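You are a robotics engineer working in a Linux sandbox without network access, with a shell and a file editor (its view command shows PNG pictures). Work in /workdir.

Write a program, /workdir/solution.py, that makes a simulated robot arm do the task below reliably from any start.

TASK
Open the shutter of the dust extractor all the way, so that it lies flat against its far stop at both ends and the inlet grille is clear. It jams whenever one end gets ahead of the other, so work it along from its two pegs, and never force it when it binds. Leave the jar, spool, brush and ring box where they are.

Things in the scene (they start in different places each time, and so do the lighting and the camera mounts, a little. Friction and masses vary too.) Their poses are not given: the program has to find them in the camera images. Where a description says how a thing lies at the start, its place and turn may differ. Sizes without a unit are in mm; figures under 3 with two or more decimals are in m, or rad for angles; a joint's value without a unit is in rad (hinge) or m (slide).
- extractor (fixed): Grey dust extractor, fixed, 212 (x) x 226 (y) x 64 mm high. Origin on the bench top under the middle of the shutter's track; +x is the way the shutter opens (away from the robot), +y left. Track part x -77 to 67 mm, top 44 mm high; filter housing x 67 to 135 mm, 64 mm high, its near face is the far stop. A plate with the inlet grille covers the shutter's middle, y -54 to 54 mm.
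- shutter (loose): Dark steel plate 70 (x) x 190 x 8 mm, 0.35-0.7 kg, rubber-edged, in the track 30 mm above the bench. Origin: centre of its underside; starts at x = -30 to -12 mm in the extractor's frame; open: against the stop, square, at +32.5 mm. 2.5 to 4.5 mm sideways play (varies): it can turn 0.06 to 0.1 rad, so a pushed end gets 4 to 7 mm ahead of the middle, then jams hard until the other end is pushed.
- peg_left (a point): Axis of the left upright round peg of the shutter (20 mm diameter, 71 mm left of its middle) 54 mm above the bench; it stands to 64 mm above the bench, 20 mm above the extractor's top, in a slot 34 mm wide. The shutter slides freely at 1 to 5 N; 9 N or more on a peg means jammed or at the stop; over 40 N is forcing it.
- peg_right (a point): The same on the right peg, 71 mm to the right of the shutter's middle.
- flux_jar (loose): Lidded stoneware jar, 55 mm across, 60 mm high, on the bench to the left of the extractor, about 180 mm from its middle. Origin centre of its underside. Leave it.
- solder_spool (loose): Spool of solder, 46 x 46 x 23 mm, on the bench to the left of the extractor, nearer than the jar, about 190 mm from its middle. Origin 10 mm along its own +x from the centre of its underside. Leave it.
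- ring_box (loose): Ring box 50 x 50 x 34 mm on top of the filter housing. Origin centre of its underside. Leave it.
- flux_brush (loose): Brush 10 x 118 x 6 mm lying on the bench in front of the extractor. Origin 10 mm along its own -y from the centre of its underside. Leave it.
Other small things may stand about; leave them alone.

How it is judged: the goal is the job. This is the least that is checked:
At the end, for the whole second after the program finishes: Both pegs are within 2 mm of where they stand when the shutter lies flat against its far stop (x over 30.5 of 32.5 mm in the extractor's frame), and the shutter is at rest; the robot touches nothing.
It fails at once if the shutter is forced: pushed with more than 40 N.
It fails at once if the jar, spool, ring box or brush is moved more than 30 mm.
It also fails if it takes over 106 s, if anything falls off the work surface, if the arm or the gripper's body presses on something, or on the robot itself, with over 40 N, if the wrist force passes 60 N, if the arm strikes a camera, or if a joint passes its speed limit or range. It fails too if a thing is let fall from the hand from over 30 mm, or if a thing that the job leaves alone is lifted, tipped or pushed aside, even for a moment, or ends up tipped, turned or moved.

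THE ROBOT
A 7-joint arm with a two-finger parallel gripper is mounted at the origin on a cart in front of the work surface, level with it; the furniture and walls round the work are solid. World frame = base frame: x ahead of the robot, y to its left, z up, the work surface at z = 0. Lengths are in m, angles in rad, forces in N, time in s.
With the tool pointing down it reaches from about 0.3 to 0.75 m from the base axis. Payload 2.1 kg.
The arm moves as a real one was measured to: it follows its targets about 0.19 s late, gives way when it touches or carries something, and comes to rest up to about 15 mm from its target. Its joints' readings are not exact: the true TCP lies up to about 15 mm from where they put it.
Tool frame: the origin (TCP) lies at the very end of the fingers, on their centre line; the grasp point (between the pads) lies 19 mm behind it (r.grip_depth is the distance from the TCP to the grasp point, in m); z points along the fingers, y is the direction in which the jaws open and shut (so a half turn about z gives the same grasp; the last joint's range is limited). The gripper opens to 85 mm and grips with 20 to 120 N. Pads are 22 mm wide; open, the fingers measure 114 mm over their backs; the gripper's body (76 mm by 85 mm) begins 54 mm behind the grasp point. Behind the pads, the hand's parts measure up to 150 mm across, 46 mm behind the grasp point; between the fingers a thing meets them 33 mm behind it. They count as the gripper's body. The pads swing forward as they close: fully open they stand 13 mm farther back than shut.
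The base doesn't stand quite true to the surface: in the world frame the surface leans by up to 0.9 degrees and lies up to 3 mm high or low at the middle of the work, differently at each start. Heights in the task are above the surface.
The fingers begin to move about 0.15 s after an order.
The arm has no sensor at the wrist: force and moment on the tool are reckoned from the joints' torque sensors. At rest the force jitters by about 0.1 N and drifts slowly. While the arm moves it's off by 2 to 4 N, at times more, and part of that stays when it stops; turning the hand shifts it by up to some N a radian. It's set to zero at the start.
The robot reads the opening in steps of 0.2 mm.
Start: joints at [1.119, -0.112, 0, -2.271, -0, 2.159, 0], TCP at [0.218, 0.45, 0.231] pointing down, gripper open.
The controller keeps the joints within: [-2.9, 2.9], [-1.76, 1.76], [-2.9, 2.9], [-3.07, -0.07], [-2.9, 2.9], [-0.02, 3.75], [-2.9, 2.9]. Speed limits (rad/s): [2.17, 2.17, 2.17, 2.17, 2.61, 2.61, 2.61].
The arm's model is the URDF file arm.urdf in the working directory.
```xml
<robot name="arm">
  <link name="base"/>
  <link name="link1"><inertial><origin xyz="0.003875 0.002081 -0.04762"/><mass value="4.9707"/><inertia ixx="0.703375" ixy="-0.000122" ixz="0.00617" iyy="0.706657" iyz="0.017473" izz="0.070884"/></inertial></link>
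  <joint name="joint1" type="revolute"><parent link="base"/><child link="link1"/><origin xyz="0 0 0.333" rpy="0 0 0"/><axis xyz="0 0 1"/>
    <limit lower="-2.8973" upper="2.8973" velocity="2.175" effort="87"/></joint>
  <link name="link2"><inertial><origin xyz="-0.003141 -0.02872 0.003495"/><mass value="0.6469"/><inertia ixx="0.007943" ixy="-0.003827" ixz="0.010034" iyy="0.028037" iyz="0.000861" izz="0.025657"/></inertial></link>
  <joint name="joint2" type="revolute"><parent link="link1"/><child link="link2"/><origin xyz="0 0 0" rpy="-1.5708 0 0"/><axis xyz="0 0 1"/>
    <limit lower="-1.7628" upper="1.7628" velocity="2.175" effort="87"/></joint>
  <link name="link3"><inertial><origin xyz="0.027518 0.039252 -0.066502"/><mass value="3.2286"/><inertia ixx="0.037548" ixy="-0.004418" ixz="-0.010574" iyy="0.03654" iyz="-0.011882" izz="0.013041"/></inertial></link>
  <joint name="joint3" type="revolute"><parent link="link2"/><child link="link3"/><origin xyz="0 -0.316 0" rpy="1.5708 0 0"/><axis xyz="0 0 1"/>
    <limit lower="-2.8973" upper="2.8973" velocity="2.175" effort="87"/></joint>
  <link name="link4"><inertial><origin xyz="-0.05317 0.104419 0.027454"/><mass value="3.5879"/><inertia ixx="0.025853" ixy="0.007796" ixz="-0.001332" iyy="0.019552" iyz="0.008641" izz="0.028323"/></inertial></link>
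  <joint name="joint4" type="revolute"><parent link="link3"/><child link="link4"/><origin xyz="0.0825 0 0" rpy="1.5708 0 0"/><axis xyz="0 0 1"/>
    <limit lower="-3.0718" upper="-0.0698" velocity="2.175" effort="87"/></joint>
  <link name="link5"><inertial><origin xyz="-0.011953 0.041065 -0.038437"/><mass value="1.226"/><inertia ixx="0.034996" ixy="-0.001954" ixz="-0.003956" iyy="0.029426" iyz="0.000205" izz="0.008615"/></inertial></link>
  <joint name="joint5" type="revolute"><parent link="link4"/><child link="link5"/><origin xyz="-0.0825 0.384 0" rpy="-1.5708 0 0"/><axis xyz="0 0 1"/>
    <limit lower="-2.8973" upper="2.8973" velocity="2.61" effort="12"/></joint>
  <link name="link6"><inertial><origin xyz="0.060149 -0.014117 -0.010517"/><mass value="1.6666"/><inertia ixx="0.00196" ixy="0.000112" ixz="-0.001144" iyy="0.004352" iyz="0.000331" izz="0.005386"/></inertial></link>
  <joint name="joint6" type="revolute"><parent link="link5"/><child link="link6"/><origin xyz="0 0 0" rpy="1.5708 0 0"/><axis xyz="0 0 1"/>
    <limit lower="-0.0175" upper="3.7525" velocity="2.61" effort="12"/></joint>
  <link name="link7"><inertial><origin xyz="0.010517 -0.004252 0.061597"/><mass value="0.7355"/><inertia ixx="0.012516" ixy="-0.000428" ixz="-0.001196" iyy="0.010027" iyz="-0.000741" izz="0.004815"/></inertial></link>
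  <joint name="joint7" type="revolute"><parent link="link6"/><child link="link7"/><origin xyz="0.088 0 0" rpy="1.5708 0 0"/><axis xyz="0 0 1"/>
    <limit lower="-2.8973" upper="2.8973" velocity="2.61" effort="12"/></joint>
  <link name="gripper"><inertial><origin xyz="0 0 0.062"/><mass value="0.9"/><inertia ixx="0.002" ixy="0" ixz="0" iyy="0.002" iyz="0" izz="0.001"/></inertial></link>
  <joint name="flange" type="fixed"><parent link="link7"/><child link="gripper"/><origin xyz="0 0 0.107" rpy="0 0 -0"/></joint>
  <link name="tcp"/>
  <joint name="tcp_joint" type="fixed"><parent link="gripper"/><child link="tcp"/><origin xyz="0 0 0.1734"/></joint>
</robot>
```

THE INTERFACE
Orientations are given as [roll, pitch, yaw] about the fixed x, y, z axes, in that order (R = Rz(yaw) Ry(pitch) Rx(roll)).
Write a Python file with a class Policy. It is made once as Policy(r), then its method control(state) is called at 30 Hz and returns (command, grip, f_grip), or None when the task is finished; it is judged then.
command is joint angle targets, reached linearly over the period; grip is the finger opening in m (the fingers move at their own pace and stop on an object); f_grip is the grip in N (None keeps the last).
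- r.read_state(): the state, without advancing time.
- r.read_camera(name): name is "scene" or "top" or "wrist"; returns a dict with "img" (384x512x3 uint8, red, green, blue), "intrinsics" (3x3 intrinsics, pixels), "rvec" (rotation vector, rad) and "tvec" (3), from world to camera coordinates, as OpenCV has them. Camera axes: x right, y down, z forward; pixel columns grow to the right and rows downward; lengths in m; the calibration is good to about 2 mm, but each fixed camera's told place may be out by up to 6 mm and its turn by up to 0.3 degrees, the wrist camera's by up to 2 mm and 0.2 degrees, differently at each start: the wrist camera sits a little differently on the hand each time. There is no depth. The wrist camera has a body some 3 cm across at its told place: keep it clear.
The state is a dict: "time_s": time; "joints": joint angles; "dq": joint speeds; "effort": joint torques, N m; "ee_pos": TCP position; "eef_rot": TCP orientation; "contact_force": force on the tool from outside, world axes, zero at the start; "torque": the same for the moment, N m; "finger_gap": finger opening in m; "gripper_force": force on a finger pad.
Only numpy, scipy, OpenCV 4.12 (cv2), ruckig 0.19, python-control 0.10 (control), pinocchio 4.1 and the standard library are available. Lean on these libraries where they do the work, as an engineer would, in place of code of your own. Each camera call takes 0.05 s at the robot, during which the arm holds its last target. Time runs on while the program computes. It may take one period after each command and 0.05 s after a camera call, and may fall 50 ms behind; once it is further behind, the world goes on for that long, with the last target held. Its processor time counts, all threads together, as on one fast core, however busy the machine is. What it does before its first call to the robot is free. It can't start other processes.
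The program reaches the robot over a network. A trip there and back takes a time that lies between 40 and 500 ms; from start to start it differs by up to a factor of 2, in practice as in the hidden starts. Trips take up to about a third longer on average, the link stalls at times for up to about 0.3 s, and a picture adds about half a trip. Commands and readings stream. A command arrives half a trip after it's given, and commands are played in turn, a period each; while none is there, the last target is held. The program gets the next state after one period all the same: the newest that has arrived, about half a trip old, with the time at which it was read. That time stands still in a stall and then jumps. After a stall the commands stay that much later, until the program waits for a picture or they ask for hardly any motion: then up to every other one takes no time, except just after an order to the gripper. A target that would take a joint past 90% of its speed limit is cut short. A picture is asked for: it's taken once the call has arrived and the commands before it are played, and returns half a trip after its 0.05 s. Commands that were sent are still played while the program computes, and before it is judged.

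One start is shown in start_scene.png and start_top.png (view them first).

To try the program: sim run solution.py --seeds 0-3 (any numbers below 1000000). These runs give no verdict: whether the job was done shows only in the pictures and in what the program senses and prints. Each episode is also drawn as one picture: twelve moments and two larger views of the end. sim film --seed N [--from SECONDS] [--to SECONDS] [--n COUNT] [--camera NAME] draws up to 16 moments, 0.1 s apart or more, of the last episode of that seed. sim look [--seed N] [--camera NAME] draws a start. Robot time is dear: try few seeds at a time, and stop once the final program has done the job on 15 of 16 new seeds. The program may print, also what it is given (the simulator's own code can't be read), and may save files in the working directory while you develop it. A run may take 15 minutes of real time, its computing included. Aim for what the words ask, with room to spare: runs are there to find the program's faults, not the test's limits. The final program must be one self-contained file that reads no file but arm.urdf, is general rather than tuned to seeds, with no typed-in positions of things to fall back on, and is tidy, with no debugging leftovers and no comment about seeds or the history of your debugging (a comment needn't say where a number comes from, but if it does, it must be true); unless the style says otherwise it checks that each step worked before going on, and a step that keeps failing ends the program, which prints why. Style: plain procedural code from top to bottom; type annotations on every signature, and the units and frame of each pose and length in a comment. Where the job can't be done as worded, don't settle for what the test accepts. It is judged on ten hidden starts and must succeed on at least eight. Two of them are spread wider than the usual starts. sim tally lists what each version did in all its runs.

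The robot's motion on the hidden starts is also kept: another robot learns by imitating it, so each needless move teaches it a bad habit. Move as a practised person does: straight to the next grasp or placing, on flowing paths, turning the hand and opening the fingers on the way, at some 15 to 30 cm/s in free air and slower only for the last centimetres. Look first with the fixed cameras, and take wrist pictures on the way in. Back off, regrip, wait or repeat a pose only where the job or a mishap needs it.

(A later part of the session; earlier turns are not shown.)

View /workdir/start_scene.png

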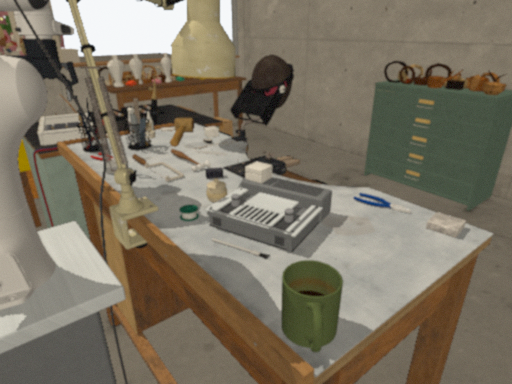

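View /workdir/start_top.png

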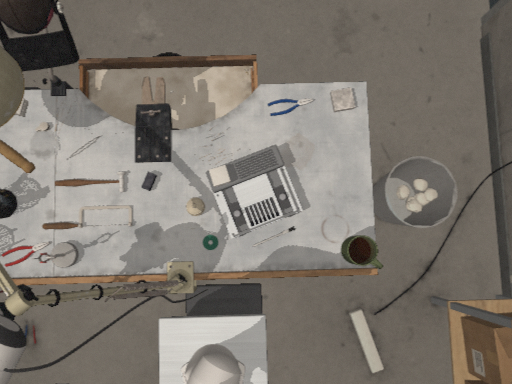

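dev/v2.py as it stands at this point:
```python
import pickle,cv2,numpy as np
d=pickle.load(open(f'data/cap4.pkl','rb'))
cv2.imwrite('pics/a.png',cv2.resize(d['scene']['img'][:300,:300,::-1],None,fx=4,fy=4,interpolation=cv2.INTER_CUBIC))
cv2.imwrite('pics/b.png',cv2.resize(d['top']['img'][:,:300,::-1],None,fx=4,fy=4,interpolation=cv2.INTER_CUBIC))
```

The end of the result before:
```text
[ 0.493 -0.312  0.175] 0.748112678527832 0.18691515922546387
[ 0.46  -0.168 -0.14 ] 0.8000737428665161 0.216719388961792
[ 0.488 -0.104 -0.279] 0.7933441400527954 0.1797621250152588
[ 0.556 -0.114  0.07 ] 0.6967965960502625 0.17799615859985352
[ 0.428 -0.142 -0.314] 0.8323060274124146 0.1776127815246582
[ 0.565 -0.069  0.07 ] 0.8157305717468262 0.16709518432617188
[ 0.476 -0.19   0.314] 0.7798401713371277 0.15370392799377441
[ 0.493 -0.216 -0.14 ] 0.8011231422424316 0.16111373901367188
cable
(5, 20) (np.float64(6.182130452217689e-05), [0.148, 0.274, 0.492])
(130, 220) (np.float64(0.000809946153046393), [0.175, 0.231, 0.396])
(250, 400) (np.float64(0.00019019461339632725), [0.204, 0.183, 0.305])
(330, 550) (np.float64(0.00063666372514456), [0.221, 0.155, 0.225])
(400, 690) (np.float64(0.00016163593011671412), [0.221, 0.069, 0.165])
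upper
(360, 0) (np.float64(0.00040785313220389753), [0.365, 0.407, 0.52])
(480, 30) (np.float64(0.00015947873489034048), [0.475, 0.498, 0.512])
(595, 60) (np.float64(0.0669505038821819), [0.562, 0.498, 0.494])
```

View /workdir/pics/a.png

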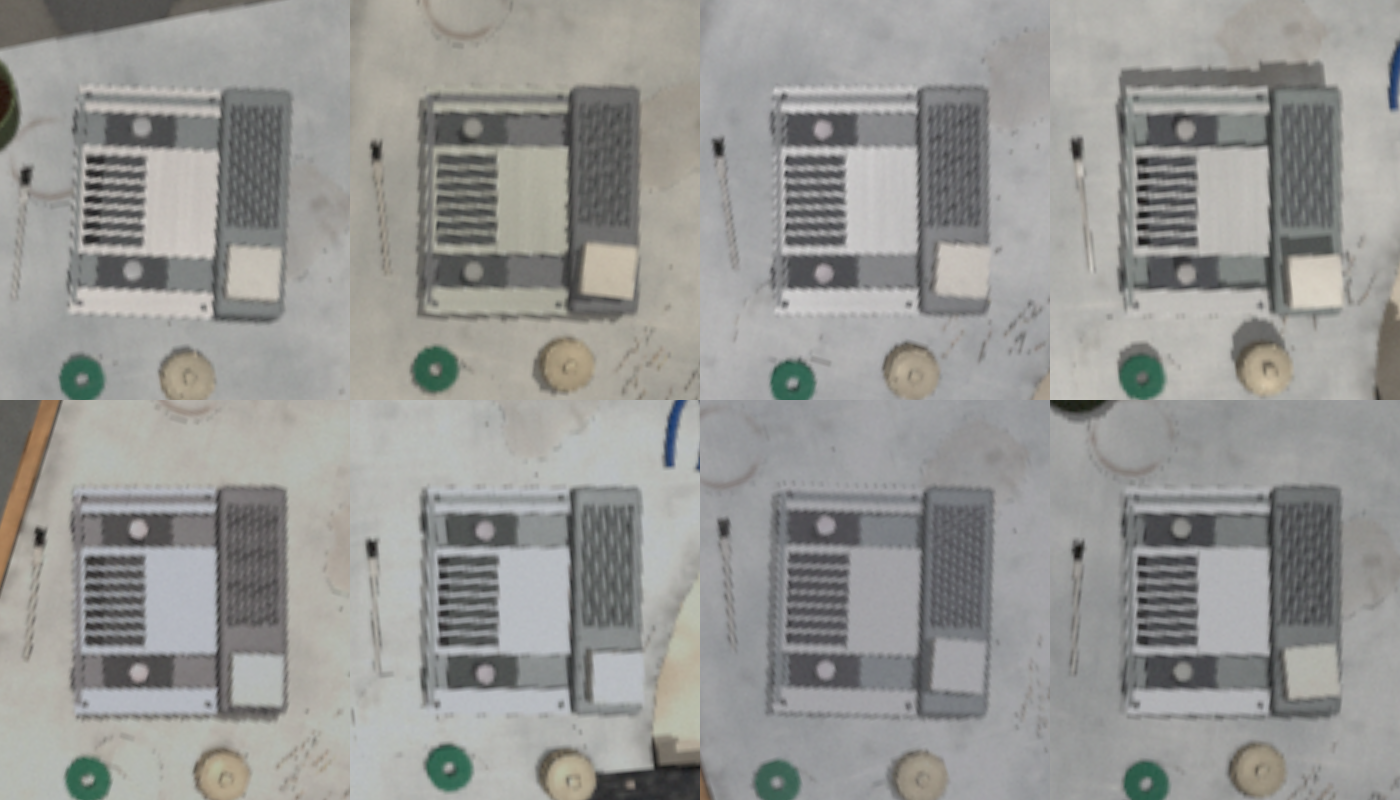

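```bash
cd /workdir; cat > dev/kin.py <<'E'
import numpy as np, pinocchio as pin
M=pin.buildModelFromUrdf('/workdir/arm.urdf');D=M.createData();F=M.getFrameId('tcp')
def fk(q):
    pin.framesForwardKinematics(M,D,q);return D.oMf[F].copy()
def jac(q): return pin.computeFrameJacobian(M,D,q,F,pin.LOCAL_WORLD_ALIGNED).copy()
def down(yaw): return pin.rpy.rpyToMatrix(np.pi,0,yaw)
def ik(p,R,q):
    q=q.copy()
    for i in range(50):
        T=fk(q);e=np.r_[p-T.translation,pin.log3(R@T.rotation.T)]
        if np.linalg.norm(e)<1e-6:break
        J=jac(q);k=[0,1,3,4,5,6];dq=np.linalg.solve(J[:,k],e);q[k]+=dq*min(1,.4/np.abs(dq).max())
    return q
Q0=np.array([1.119,-0.112,0,-2.271,0,2.159,0])
E
cat > dev/route.py <<'E'
import sys;sys.path.insert(0,'dev')
from kin import *
from scipy.interpolate import BPoly
def seg(a,b,r,n=12): return [np.r_[np.array(a)+(np.array(b)-np.array(a))*t,r] for t in np.linspace(0,1,n)]
lamp=np.array(seg((.26,.088,.03),(.26,.088,.11),.03,4)+seg((.26,.088,.11),(.255,.19,.32),.028)+seg((.255,.19,.32),(.255,.30,.55),.015)+[[.255,.30,.55,.035]]+seg((.255,.30,.55),(.475,.498,.512),.015,20))
cable=np.array(seg((.148,.274,.492),(.175,.231,.396),.003)+seg((.175,.231,.396),(.22,.155,.225),.003))
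def body(q):
    T=fk(q);o=[D.oMi[i].translation.copy() for i in range(8)]
    e=D.oMi[4].act(np.array([-.0825,0,0]))
    L=seg(o[2],o[3],.065,6)+seg(e,o[5],.06,8)+seg(o[5],o[7],.055,3)+seg(D.oMi[7].act(np.array([0,0,-.04])),T.act(np.array([0,0,-.1])),.05,7)+seg(T.act(np.array([0,0,-.1])),T.translation,.03,4)
    L+=[np.r_[T.act(np.array([0,s*.04,-.06])),.025] for s in(-1,1)]+[np.r_[T.act(np.array([-.066,.014,-.143])),.025]]
    return np.array(L)
def clr(q,O):
    B=body(q);return (np.linalg.norm(B[:,None,:3]-O[None,:,:3],axis=2)-B[:,None,3]-O[None,:,3]).min()
if __name__=='__main__':
    from scipy.optimize import minimize
    print('start',clr(Q0,lamp),clr(Q0,cable))
    goals=[ik(np.array([x,y,.17]),down(a),Q0) for x,y,a in[(.43,-.1,-.3),(.58,-.05,.1),(.5,-.3,.2),(.42,-.02,.4),(.42,-.02,-.5)]]
    def ev(v,show=False):
        c1=np.array([v[0],v[1],0,v[2],0,v[1]-v[2],0]);c2=np.array([v[3],v[4],0,v[5],0,v[4]-v[5],0]);tot=0
        for g in goals:
            Q=BPoly(np.array([Q0,c1,c2,g])[:,None,:],[0,1])(np.linspace(0,1,40))
            P=np.array([fk(q).translation for q in Q]);l=np.linalg.norm(np.diff(P,axis=0),axis=1).sum()
            c=np.array([clr(q,lamp) for q in Q[2:]]);tot+=l+300*np.sum(np.maximum(0,.035-c)**2)+10*np.sum(np.maximum(0,-2.95-Q[:,3])**2)
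            if show: print(l.round(3),np.linalg.norm(P[0]-P[-1]).round(3),c.min().round(3),np.round(min(clr(q,cable) for q in Q[10:]),3),Q.min(0).round(2))
        if show: print(P[::4].round(3))
        return tot
    r=minimize(ev,[1.2,-1.3,-2.9,0,-1.3,-2.9],method='BFGS',options=dict(maxiter=40));print(r.x.round(2));ev(r.x,True)
E
time python3 dev/route.py
```

```text
start 0.004873249755227918 0.012820086824035088
[ 1.66 -0.94 -2.93  0.19 -2.19 -3.24]
0.768 0.592 0.031 -0.023 [-0.23 -1.26  0.   -2.94 -0.    1.67  0.  ]
0.895 0.62 0.031 -0.023 [-0.09 -1.19  0.   -2.86 -0.    1.65 -0.19]
0.983 0.803 0.031 -0.026 [-0.54 -1.19  0.   -2.86 -0.    1.65 -0.74]
0.719 0.515 0.031 -0.022 [-0.05 -1.28  0.   -2.95 -0.    1.67 -0.45]
0.719 0.515 0.031 -0.022 [-0.05 -1.28  0.   -2.95 -0.    1.67  0.  ]
[[0.218 0.45  0.231]
 [0.143 0.398 0.259]
 [0.117 0.328 0.276]
 [0.118 0.259 0.28 ]
 [0.129 0.199 0.275]
 [0.145 0.15  0.268]
 [0.166 0.111 0.265]
 [0.198 0.078 0.266]
 [0.252 0.046 0.265]
 [0.338 0.009 0.237]]

real	0m55.222s
user	0m55.627s
sys	0m0.229s
```

```bash
cd /workdir; cat > dev/route2.py <<'E'
import sys;sys.path.insert(0,'dev')
from route import *
from scipy.optimize import minimize
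G=[(.43,-.1,-.3),(.58,-.05,.1),(.5,-.3,.2),(.42,-.02,.4),(.42,-.02,-.5)]
def ev(v,show=False,G=G):
    tot=0
    for x,y,a in G:
        C=np.array([[.218,.45,.231,1.119],[*v[:3],1.119],[*v[3:],a+.3*(1.119-a)],[x,y,.17,a]])
        P=BPoly(C[:,None,:],[0,1])(np.linspace(0,1,30));q=Q0;Q=[]
        for p in P: q=ik(p[:3],down(p[3]),q);Q.append(q)
        Q=np.array(Q);dl=np.linalg.norm(np.diff(P[:,:3],axis=0),axis=1);l=dl.sum()
        c=np.array([clr(q,lamp) for q in Q[2:]]);tot+=l+300*np.sum(np.maximum(0,.035-c)**2)+10*np.sum(np.maximum(0,-2.88-Q[:,3])**2)
        if show: print(l.round(3),c.min().round(3),np.round(min(clr(q,cable) for q in Q[8:]),3),Q.min(0).round(2),(np.abs(np.diff(Q,axis=0))/dl[:,None]*.3).max(0).round(2))
    if show: print(P[::3].round(3),c.round(3))
    return tot
r=minimize(ev,[.02,.33,.33,.12,.02,.38],args=(False,G[1::2]),method='BFGS',options=dict(maxiter=20));print(r.x.round(3));ev(r.x.round(2),True)
E
time python3 dev/route2.py
```

```text
[-0.081  0.174  0.314  0.332 -0.034  0.32 ]
0.76 0.031 -0.002 [-0.23 -1.27  0.   -2.9  -0.    1.62 -0.21] [1.52 1.18 0.   0.8  0.   0.73 0.78]
0.851 0.031 -0.005 [-0.09 -1.21  0.   -2.88 -0.    1.66 -0.41] [1.41 1.16 0.   0.84 0.   0.7  0.91]
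0.938 0.031 -0.002 [-0.54 -1.3   0.   -2.9  -0.    1.6  -0.77] [1.55 1.17 0.   0.8  0.   0.72 1.15]
0.715 0.031 -0.003 [-0.05 -1.25  0.   -2.89 -0.    1.63 -0.57] [1.49 1.18 0.   0.8  0.   0.76 1.09]
0.715 0.031 -0.003 [-0.05 -1.25  0.   -2.89 -0.    1.63 -0.02] [1.49 1.18 0.   0.8  0.   0.76 0.9 ]
[[ 0.218  0.45   0.231  1.119]
 [ 0.147  0.366  0.253  1.085]
 [ 0.115  0.288  0.27   0.989]
 [ 0.114  0.216  0.282  0.845]
 [ 0.139  0.153  0.287  0.663]
 [ 0.182  0.098  0.286  0.456]
 [ 0.236  0.052  0.277  0.235]
 [ 0.294  0.017  0.26   0.012]
 [ 0.35  -0.007  0.234 -0.2  ]
 [ 0.397 -0.019  0.199 -0.391]] [0.031 0.037 0.039 0.044 0.051 0.058 0.063 0.06  0.059 0.061 0.061 0.053
 0.047 0.043 0.042 0.044 0.048 0.053 0.061 0.072 0.085 0.098 0.109 0.119
 0.128 0.135 0.139 0.142]

real	0m13.862s
user	0m14.407s
sys	0m0.132s
```

```bash
cd /workdir; cat > dev/mk.py <<'E'
import sys
src=open('dev/kin.py').read()+open('dev/coarse.py').read().split("if __name__")[0]+open(sys.argv[1]).read()
open('dev/run.py','w').write(src)
E
cat > dev/e1.py <<'E'
from scipy.interpolate import BPoly
class Policy:
    def __init__(s,r):
        s.r=r;s.log=[];s.pics=[];s.g=s.main();s.st=None
    def control(s,st):
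        s.st=st
        try: q=next(s.g)
        except StopIteration:
            pickle.dump(dict(log=s.log,pics=s.pics,E=s.E),open('/workdir/data/e1_%d.pkl'%int(abs(s.E[0]*1000)),'wb'));return None
        s.log.append((q.copy(),st));return q,0.006,20
    def go(s,C,T):
        C=np.array([s.p]+list(C));B=BPoly(C[:,None,:],[0,1]);u=np.linspace(0,1,200);P=B(u)
        l=np.r_[0,np.cumsum(np.linalg.norm(np.diff(P[:,:3],axis=0),axis=1))]
        for t in np.linspace(0,1,int(T*30)+1)[1:]:
            s.p=B(np.interp((3*t*t-2*t**3)*l[-1],l,u));s.q=ik(s.p[:3],down(s.p[3]),s.q);yield s.q
    def wait(s,T):
        for i in range(int(T*30)): yield s.q
    def W(s,x,y,z):
        E=s.E;c,n=np.cos(E[2]),np.sin(E[2]);return np.array([E[0]+c*x-n*y,E[1]+n*x+c*y,z,E[2]])
    def pic(s): s.pics.append((s.r.read_camera('wrist'),s.st,len(s.log)))
    def main(s):
        s.E,v=find(s.r.read_camera('top'));s.q=Q0.copy();s.p=np.r_[fk(Q0).translation,1.119]
        a=s.E[2]
        yield from s.go([[-.08,.17,.32,1.119],[.33,-.04,.33,a+.3*(1.119-a)],s.W(-.04,0,.15)],4.5)
        s.pic()
        yield from s.wait(1);s.pic()
        for p in [(.02,0,.15),(.02,0,.11),(-.05,.071,.09),(-.05,-.071,.09)]:
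            yield from s.go([s.W(*p)],1.0);yield from s.wait(1.2);s.pic()
        yield from s.go([s.W(-.01,-.071,.09)],2.0);yield from s.wait(1);s.pic()
        yield from s.go([s.W(-.02,-.071,.09)],.4);yield from s.wait(1)
        yield from s.go([s.W(-.02,.071,.09)],1.);yield from s.wait(1);s.pic()
        yield from s.go([s.W(.02,.071,.09)],2.0);yield from s.wait(1)
        for d in range(1,6):
            yield from s.go([s.W(.02,.071,.09+.002*d)],.1);yield from s.wait(.6)
E
python3 dev/mk.py dev/e1.py; sim run dev/run.py --seeds 0-1; ls data pics; python3 -c "import matplotlib"
```

```text
seed 0: ran (32.77 s)
  peaks (forces smoothed over 0.04 s; joint_speed as a share of its limit): {'wrist_N': 1.19, 'joint_speed': 0.79}
seed 1: ran (32.19 s)
  peaks (forces smoothed over 0.04 s; joint_speed as a share of its limit): {'wrist_N': 1.17, 'joint_speed': 0.66}
seed 0 drawn, picture: /workdir/pics/film_10_0.png
seed 1 drawn, picture: /workdir/pics/film_10_1.png
2 run
data:
cap0.pkl
cap1.pkl
cap2.pkl
cap3.pkl
cap4.pkl
cap5.pkl
cap6.pkl
cap7.pkl
e1_460.pkl
e1_493.pkl

pics:
a.png
b.png
film_10_0.png
film_10_1.png
look_1.png
part_0_4.png
scenes.png
tops.png
w.png
```

```bash
cd /workdir; cat > dev/p1.py <<'E'
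import sys;sys.path.insert(0,'dev')
from kin import *
import pickle,cv2,matplotlib.pyplot as plt
fig,ax=plt.subplots(5,2,figsize=(20,14));I=[]
for j,f in enumerate(['460','493']):
    d=pickle.load(open(f'data/e1_{f}.pkl','rb'))
    I+= [p[0]['img'] for p in d['pics']]
    q=np.array([l[0] for l in d['log']]);m=np.array([l[1]['joints'] for l in d['log']]);t=np.array([l[1]['time_s'] for l in d['log']])
    P=np.array([fk(x).translation for x in q]);Pm=np.array([l[1]['ee_pos'] for l in d['log']])
    ax[0,j].plot(P);ax[0,j].plot(Pm,'--');ax[1,j].plot((Pm-P)*1000);ax[1,j].set_ylim(-20,20)
    ax[2,j].plot(m-q);ax[2,j].set_ylim(-.04,.04);ax[2,j].legend(list('1234567'));ax[3,j].plot([l[1]['contact_force'] for l in d['log']]);ax[4,j].plot(t-np.arange(len(t))/30)
    for a in ax[:,j]:a.grid()
plt.tight_layout();plt.savefig('pics/a.png',dpi=90)
cv2.imwrite('pics/b.png',np.vstack([np.hstack(I[i:i+4]) for i in range(0,16,4)])[:,:,::-1])
E
python3 dev/p1.py
```

View /workdir/pics/a.png

View /workdir/pics/b.png

View /workdir/pics/film_10_0.png

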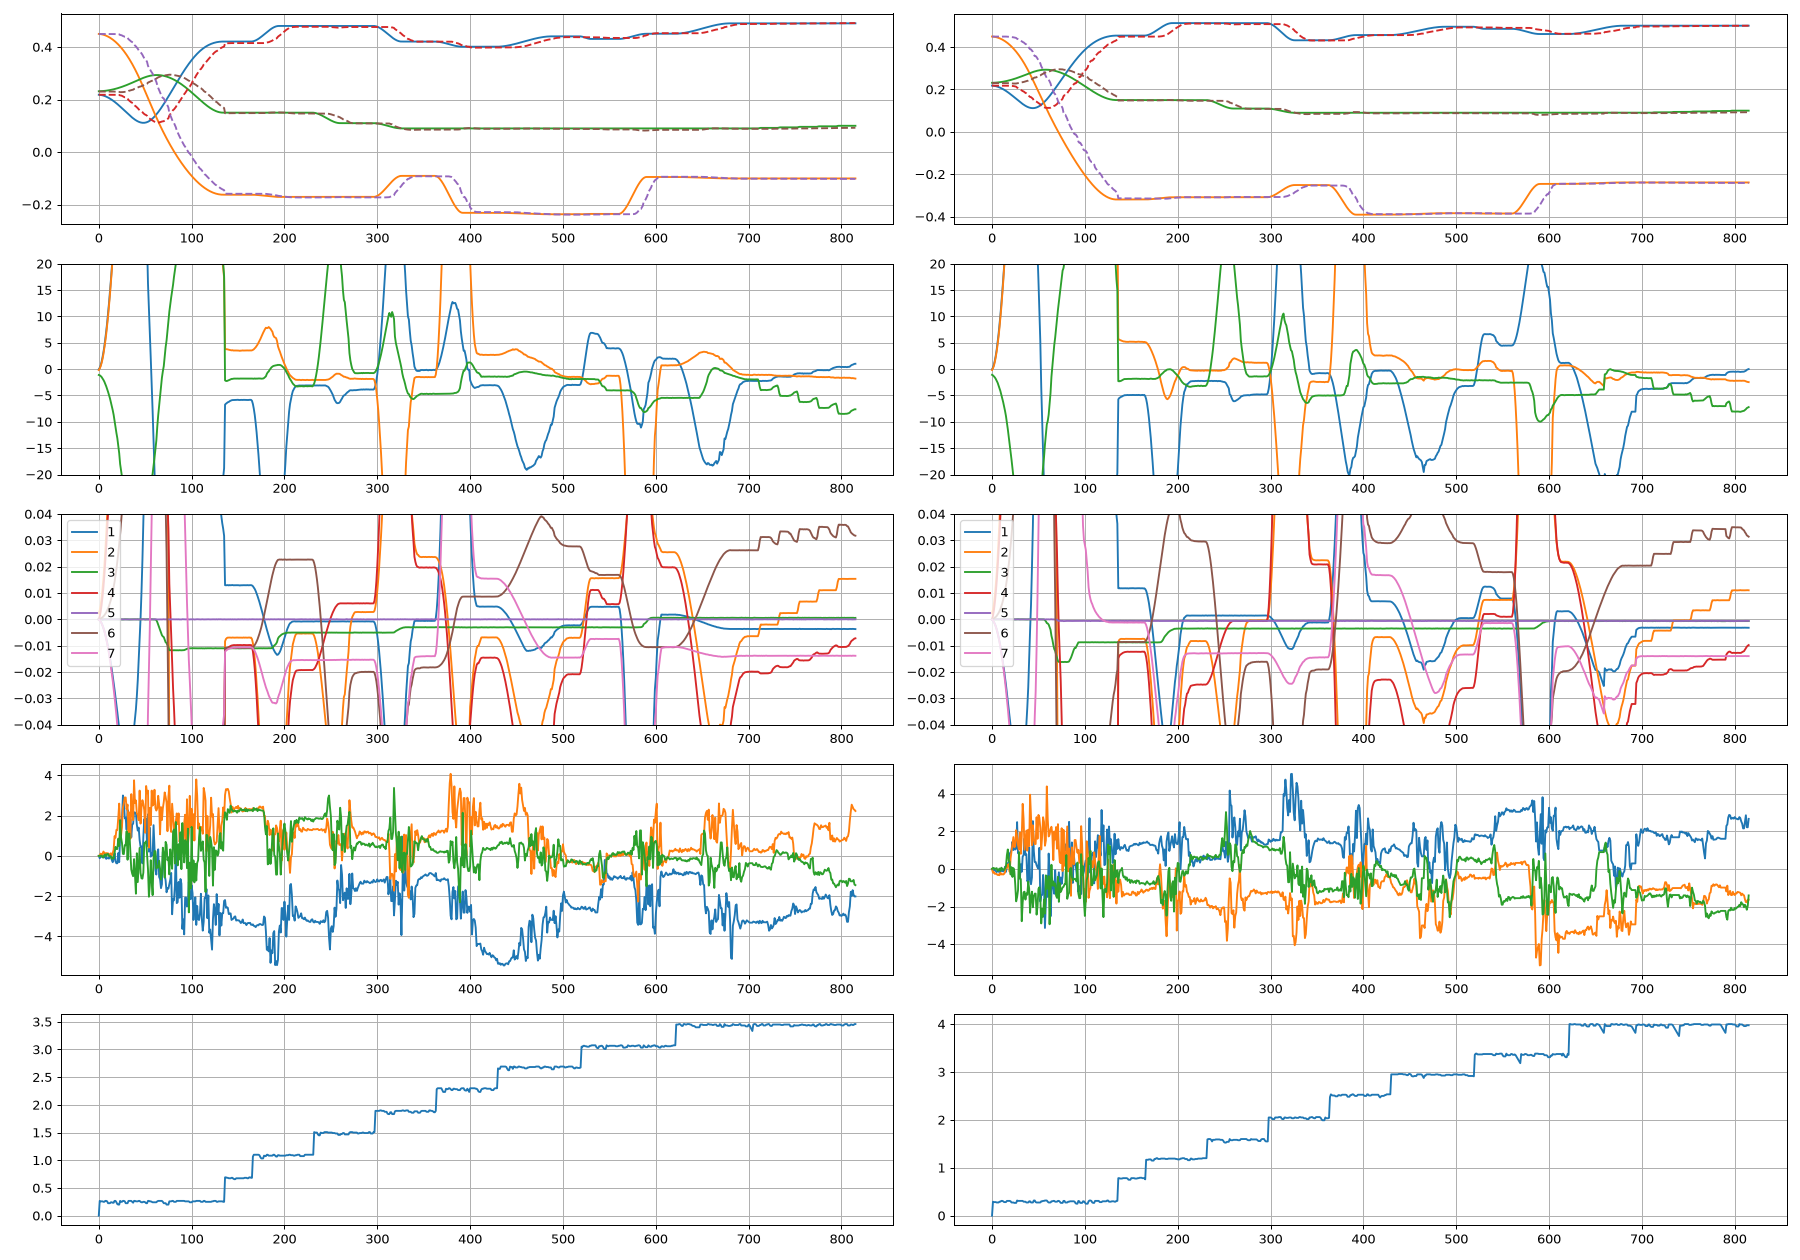

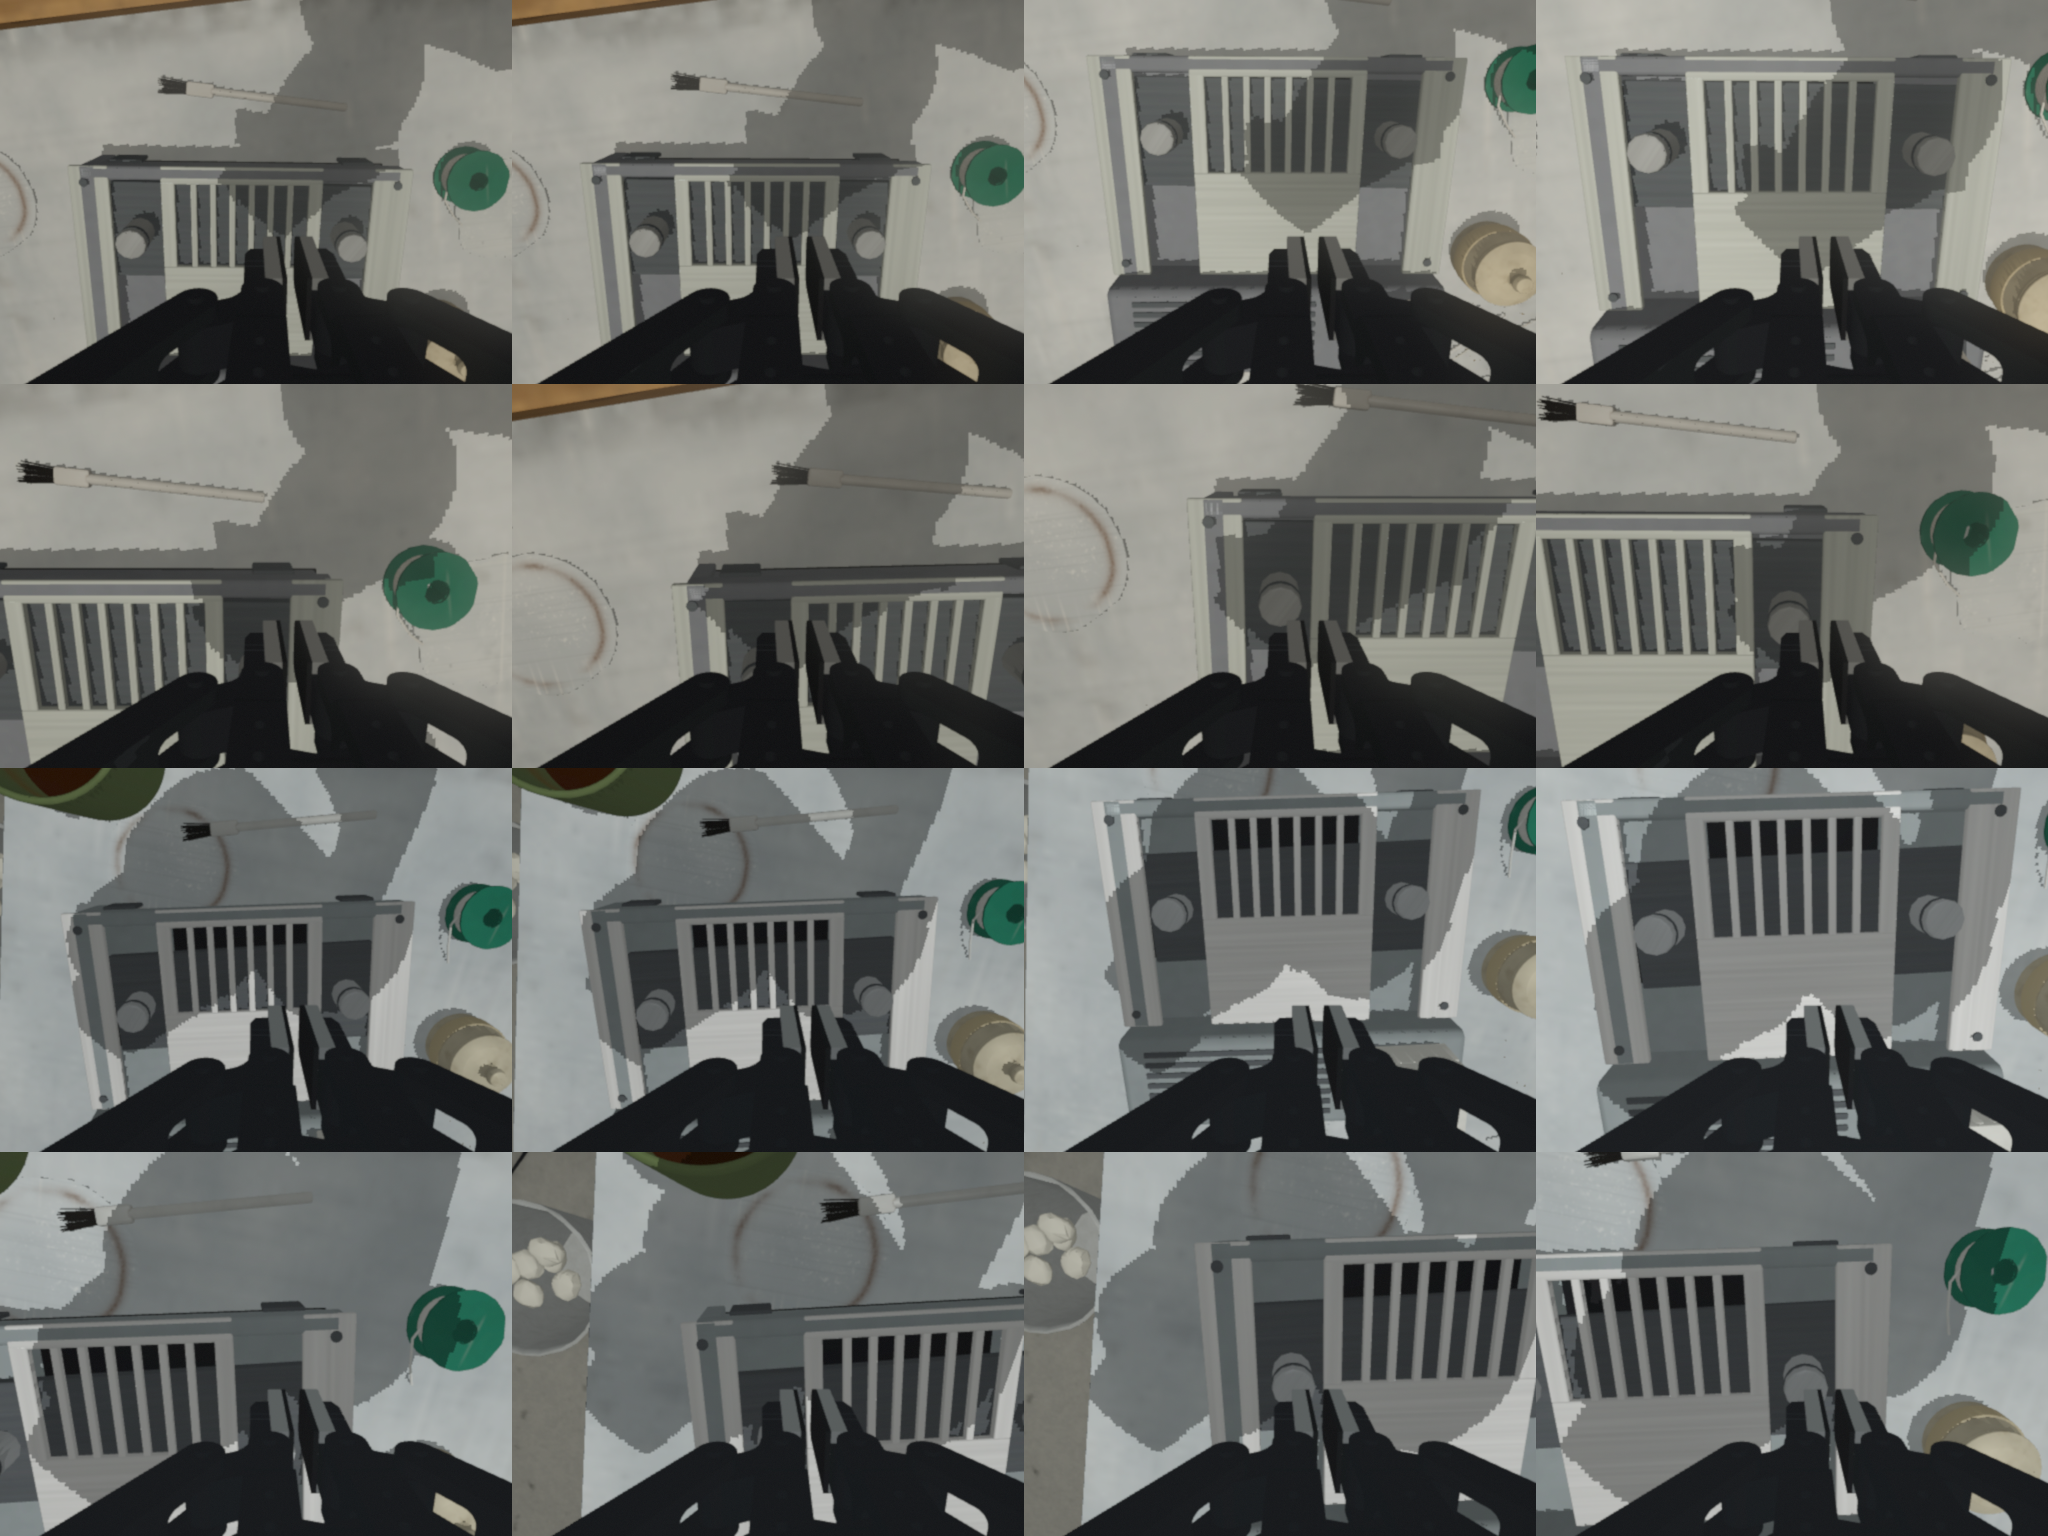

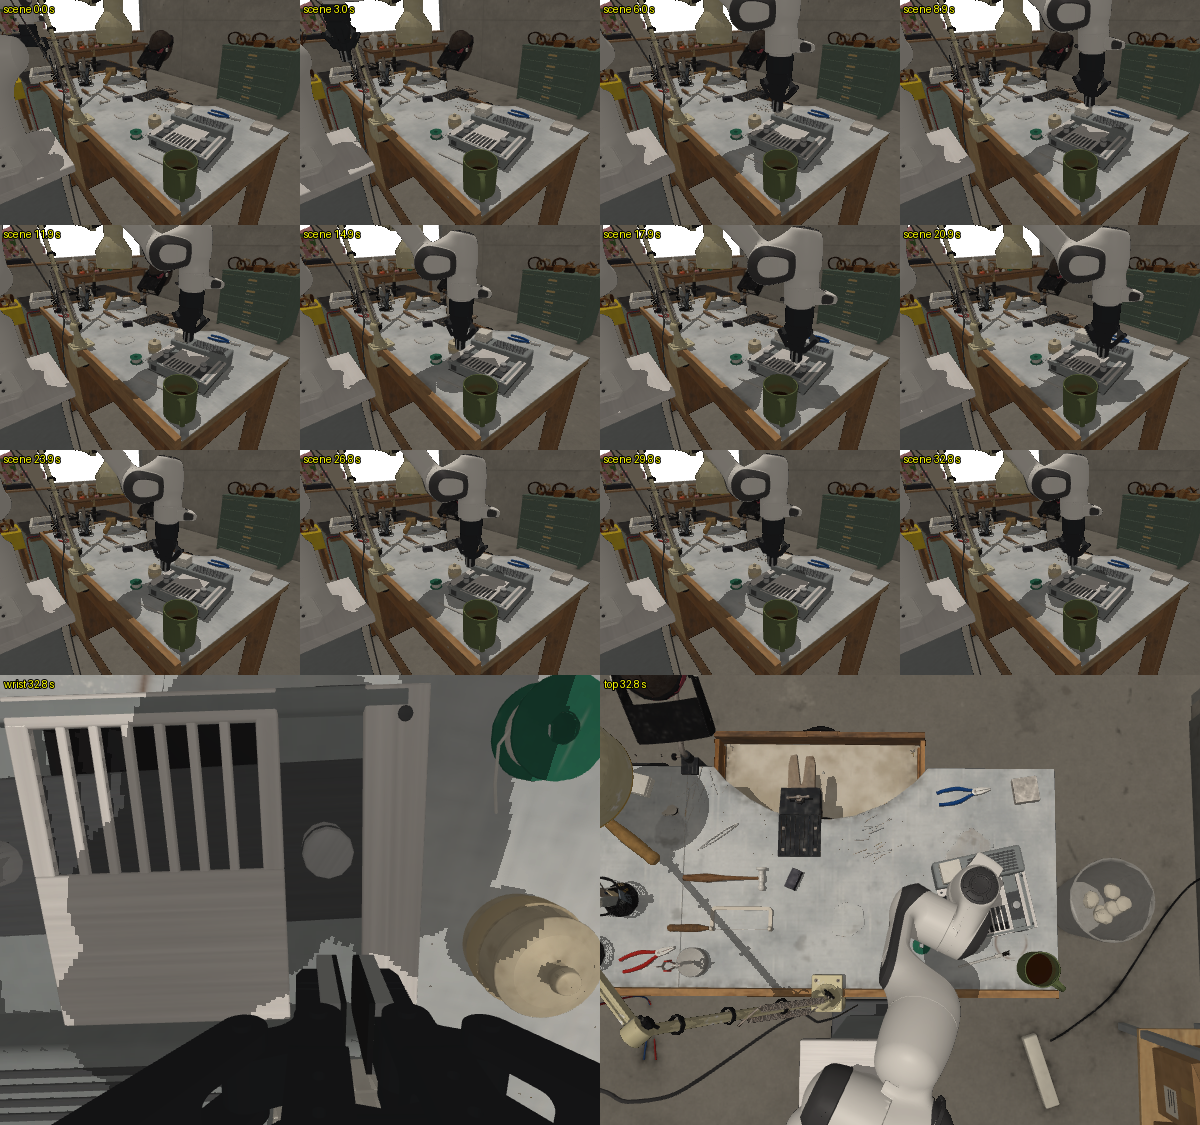

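```bash
cd /workdir; cat > dev/id.py <<'E'
import sys;sys.path.insert(0,'dev')
from kin import *
import pickle,matplotlib.pyplot as plt
fig,ax=plt.subplots(7,4,figsize=(22,18))
Kq=np.diag([40,30,50,25,35,25,10.]);Kqd=np.diag([4,6,5,5,3,2,1.]);Kx=np.diag([750,750,750,15,15,15.]);Kxd=np.diag([37,37,37,2,2,2.])
for j,(f,dl) in enumerate([('460',8),('493',10)]):
    d=pickle.load(open(f'data/e1_{f}.pkl','rb'))
    q=np.array([l[0] for l in d['log']]);m=np.array([l[1]['joints'] for l in d['log']]);v=np.array([l[1]['dq'] for l in d['log']])
    ef=np.array([l[1]['effort'] for l in d['log']])
    tau=[]
    for k in range(len(q)):
        J=jac(m[k]);tau.append((J.T@Kx@J+Kq)@(q[max(k-dl,0)]-m[k])-(J.T@Kxd@J+Kqd)@v[k])
    tau=np.array(tau);g=np.array([pin.computeGeneralizedGravity(M,D,x).copy() for x in m])
    for i in range(7):
        ax[i,2*j].plot(tau[:,i]);ax[i,2*j].plot(np.tanh(v[:,i]*20),alpha=.5);ax[i,2*j].plot(ef[:,i]-g[:,i],alpha=.4);ax[i,2*j].set_ylim(-3,3);ax[i,2*j].grid()
        ax[i,2*j+1].plot(v[:,i],tau[:,i],'.',ms=3);ax[i,2*j+1].set_ylim(-3,3);ax[i,2*j+1].grid()
plt.tight_layout();plt.savefig('pics/a.png',dpi=90)
E
python3 dev/id.py
```

View /workdir/pics/a.png

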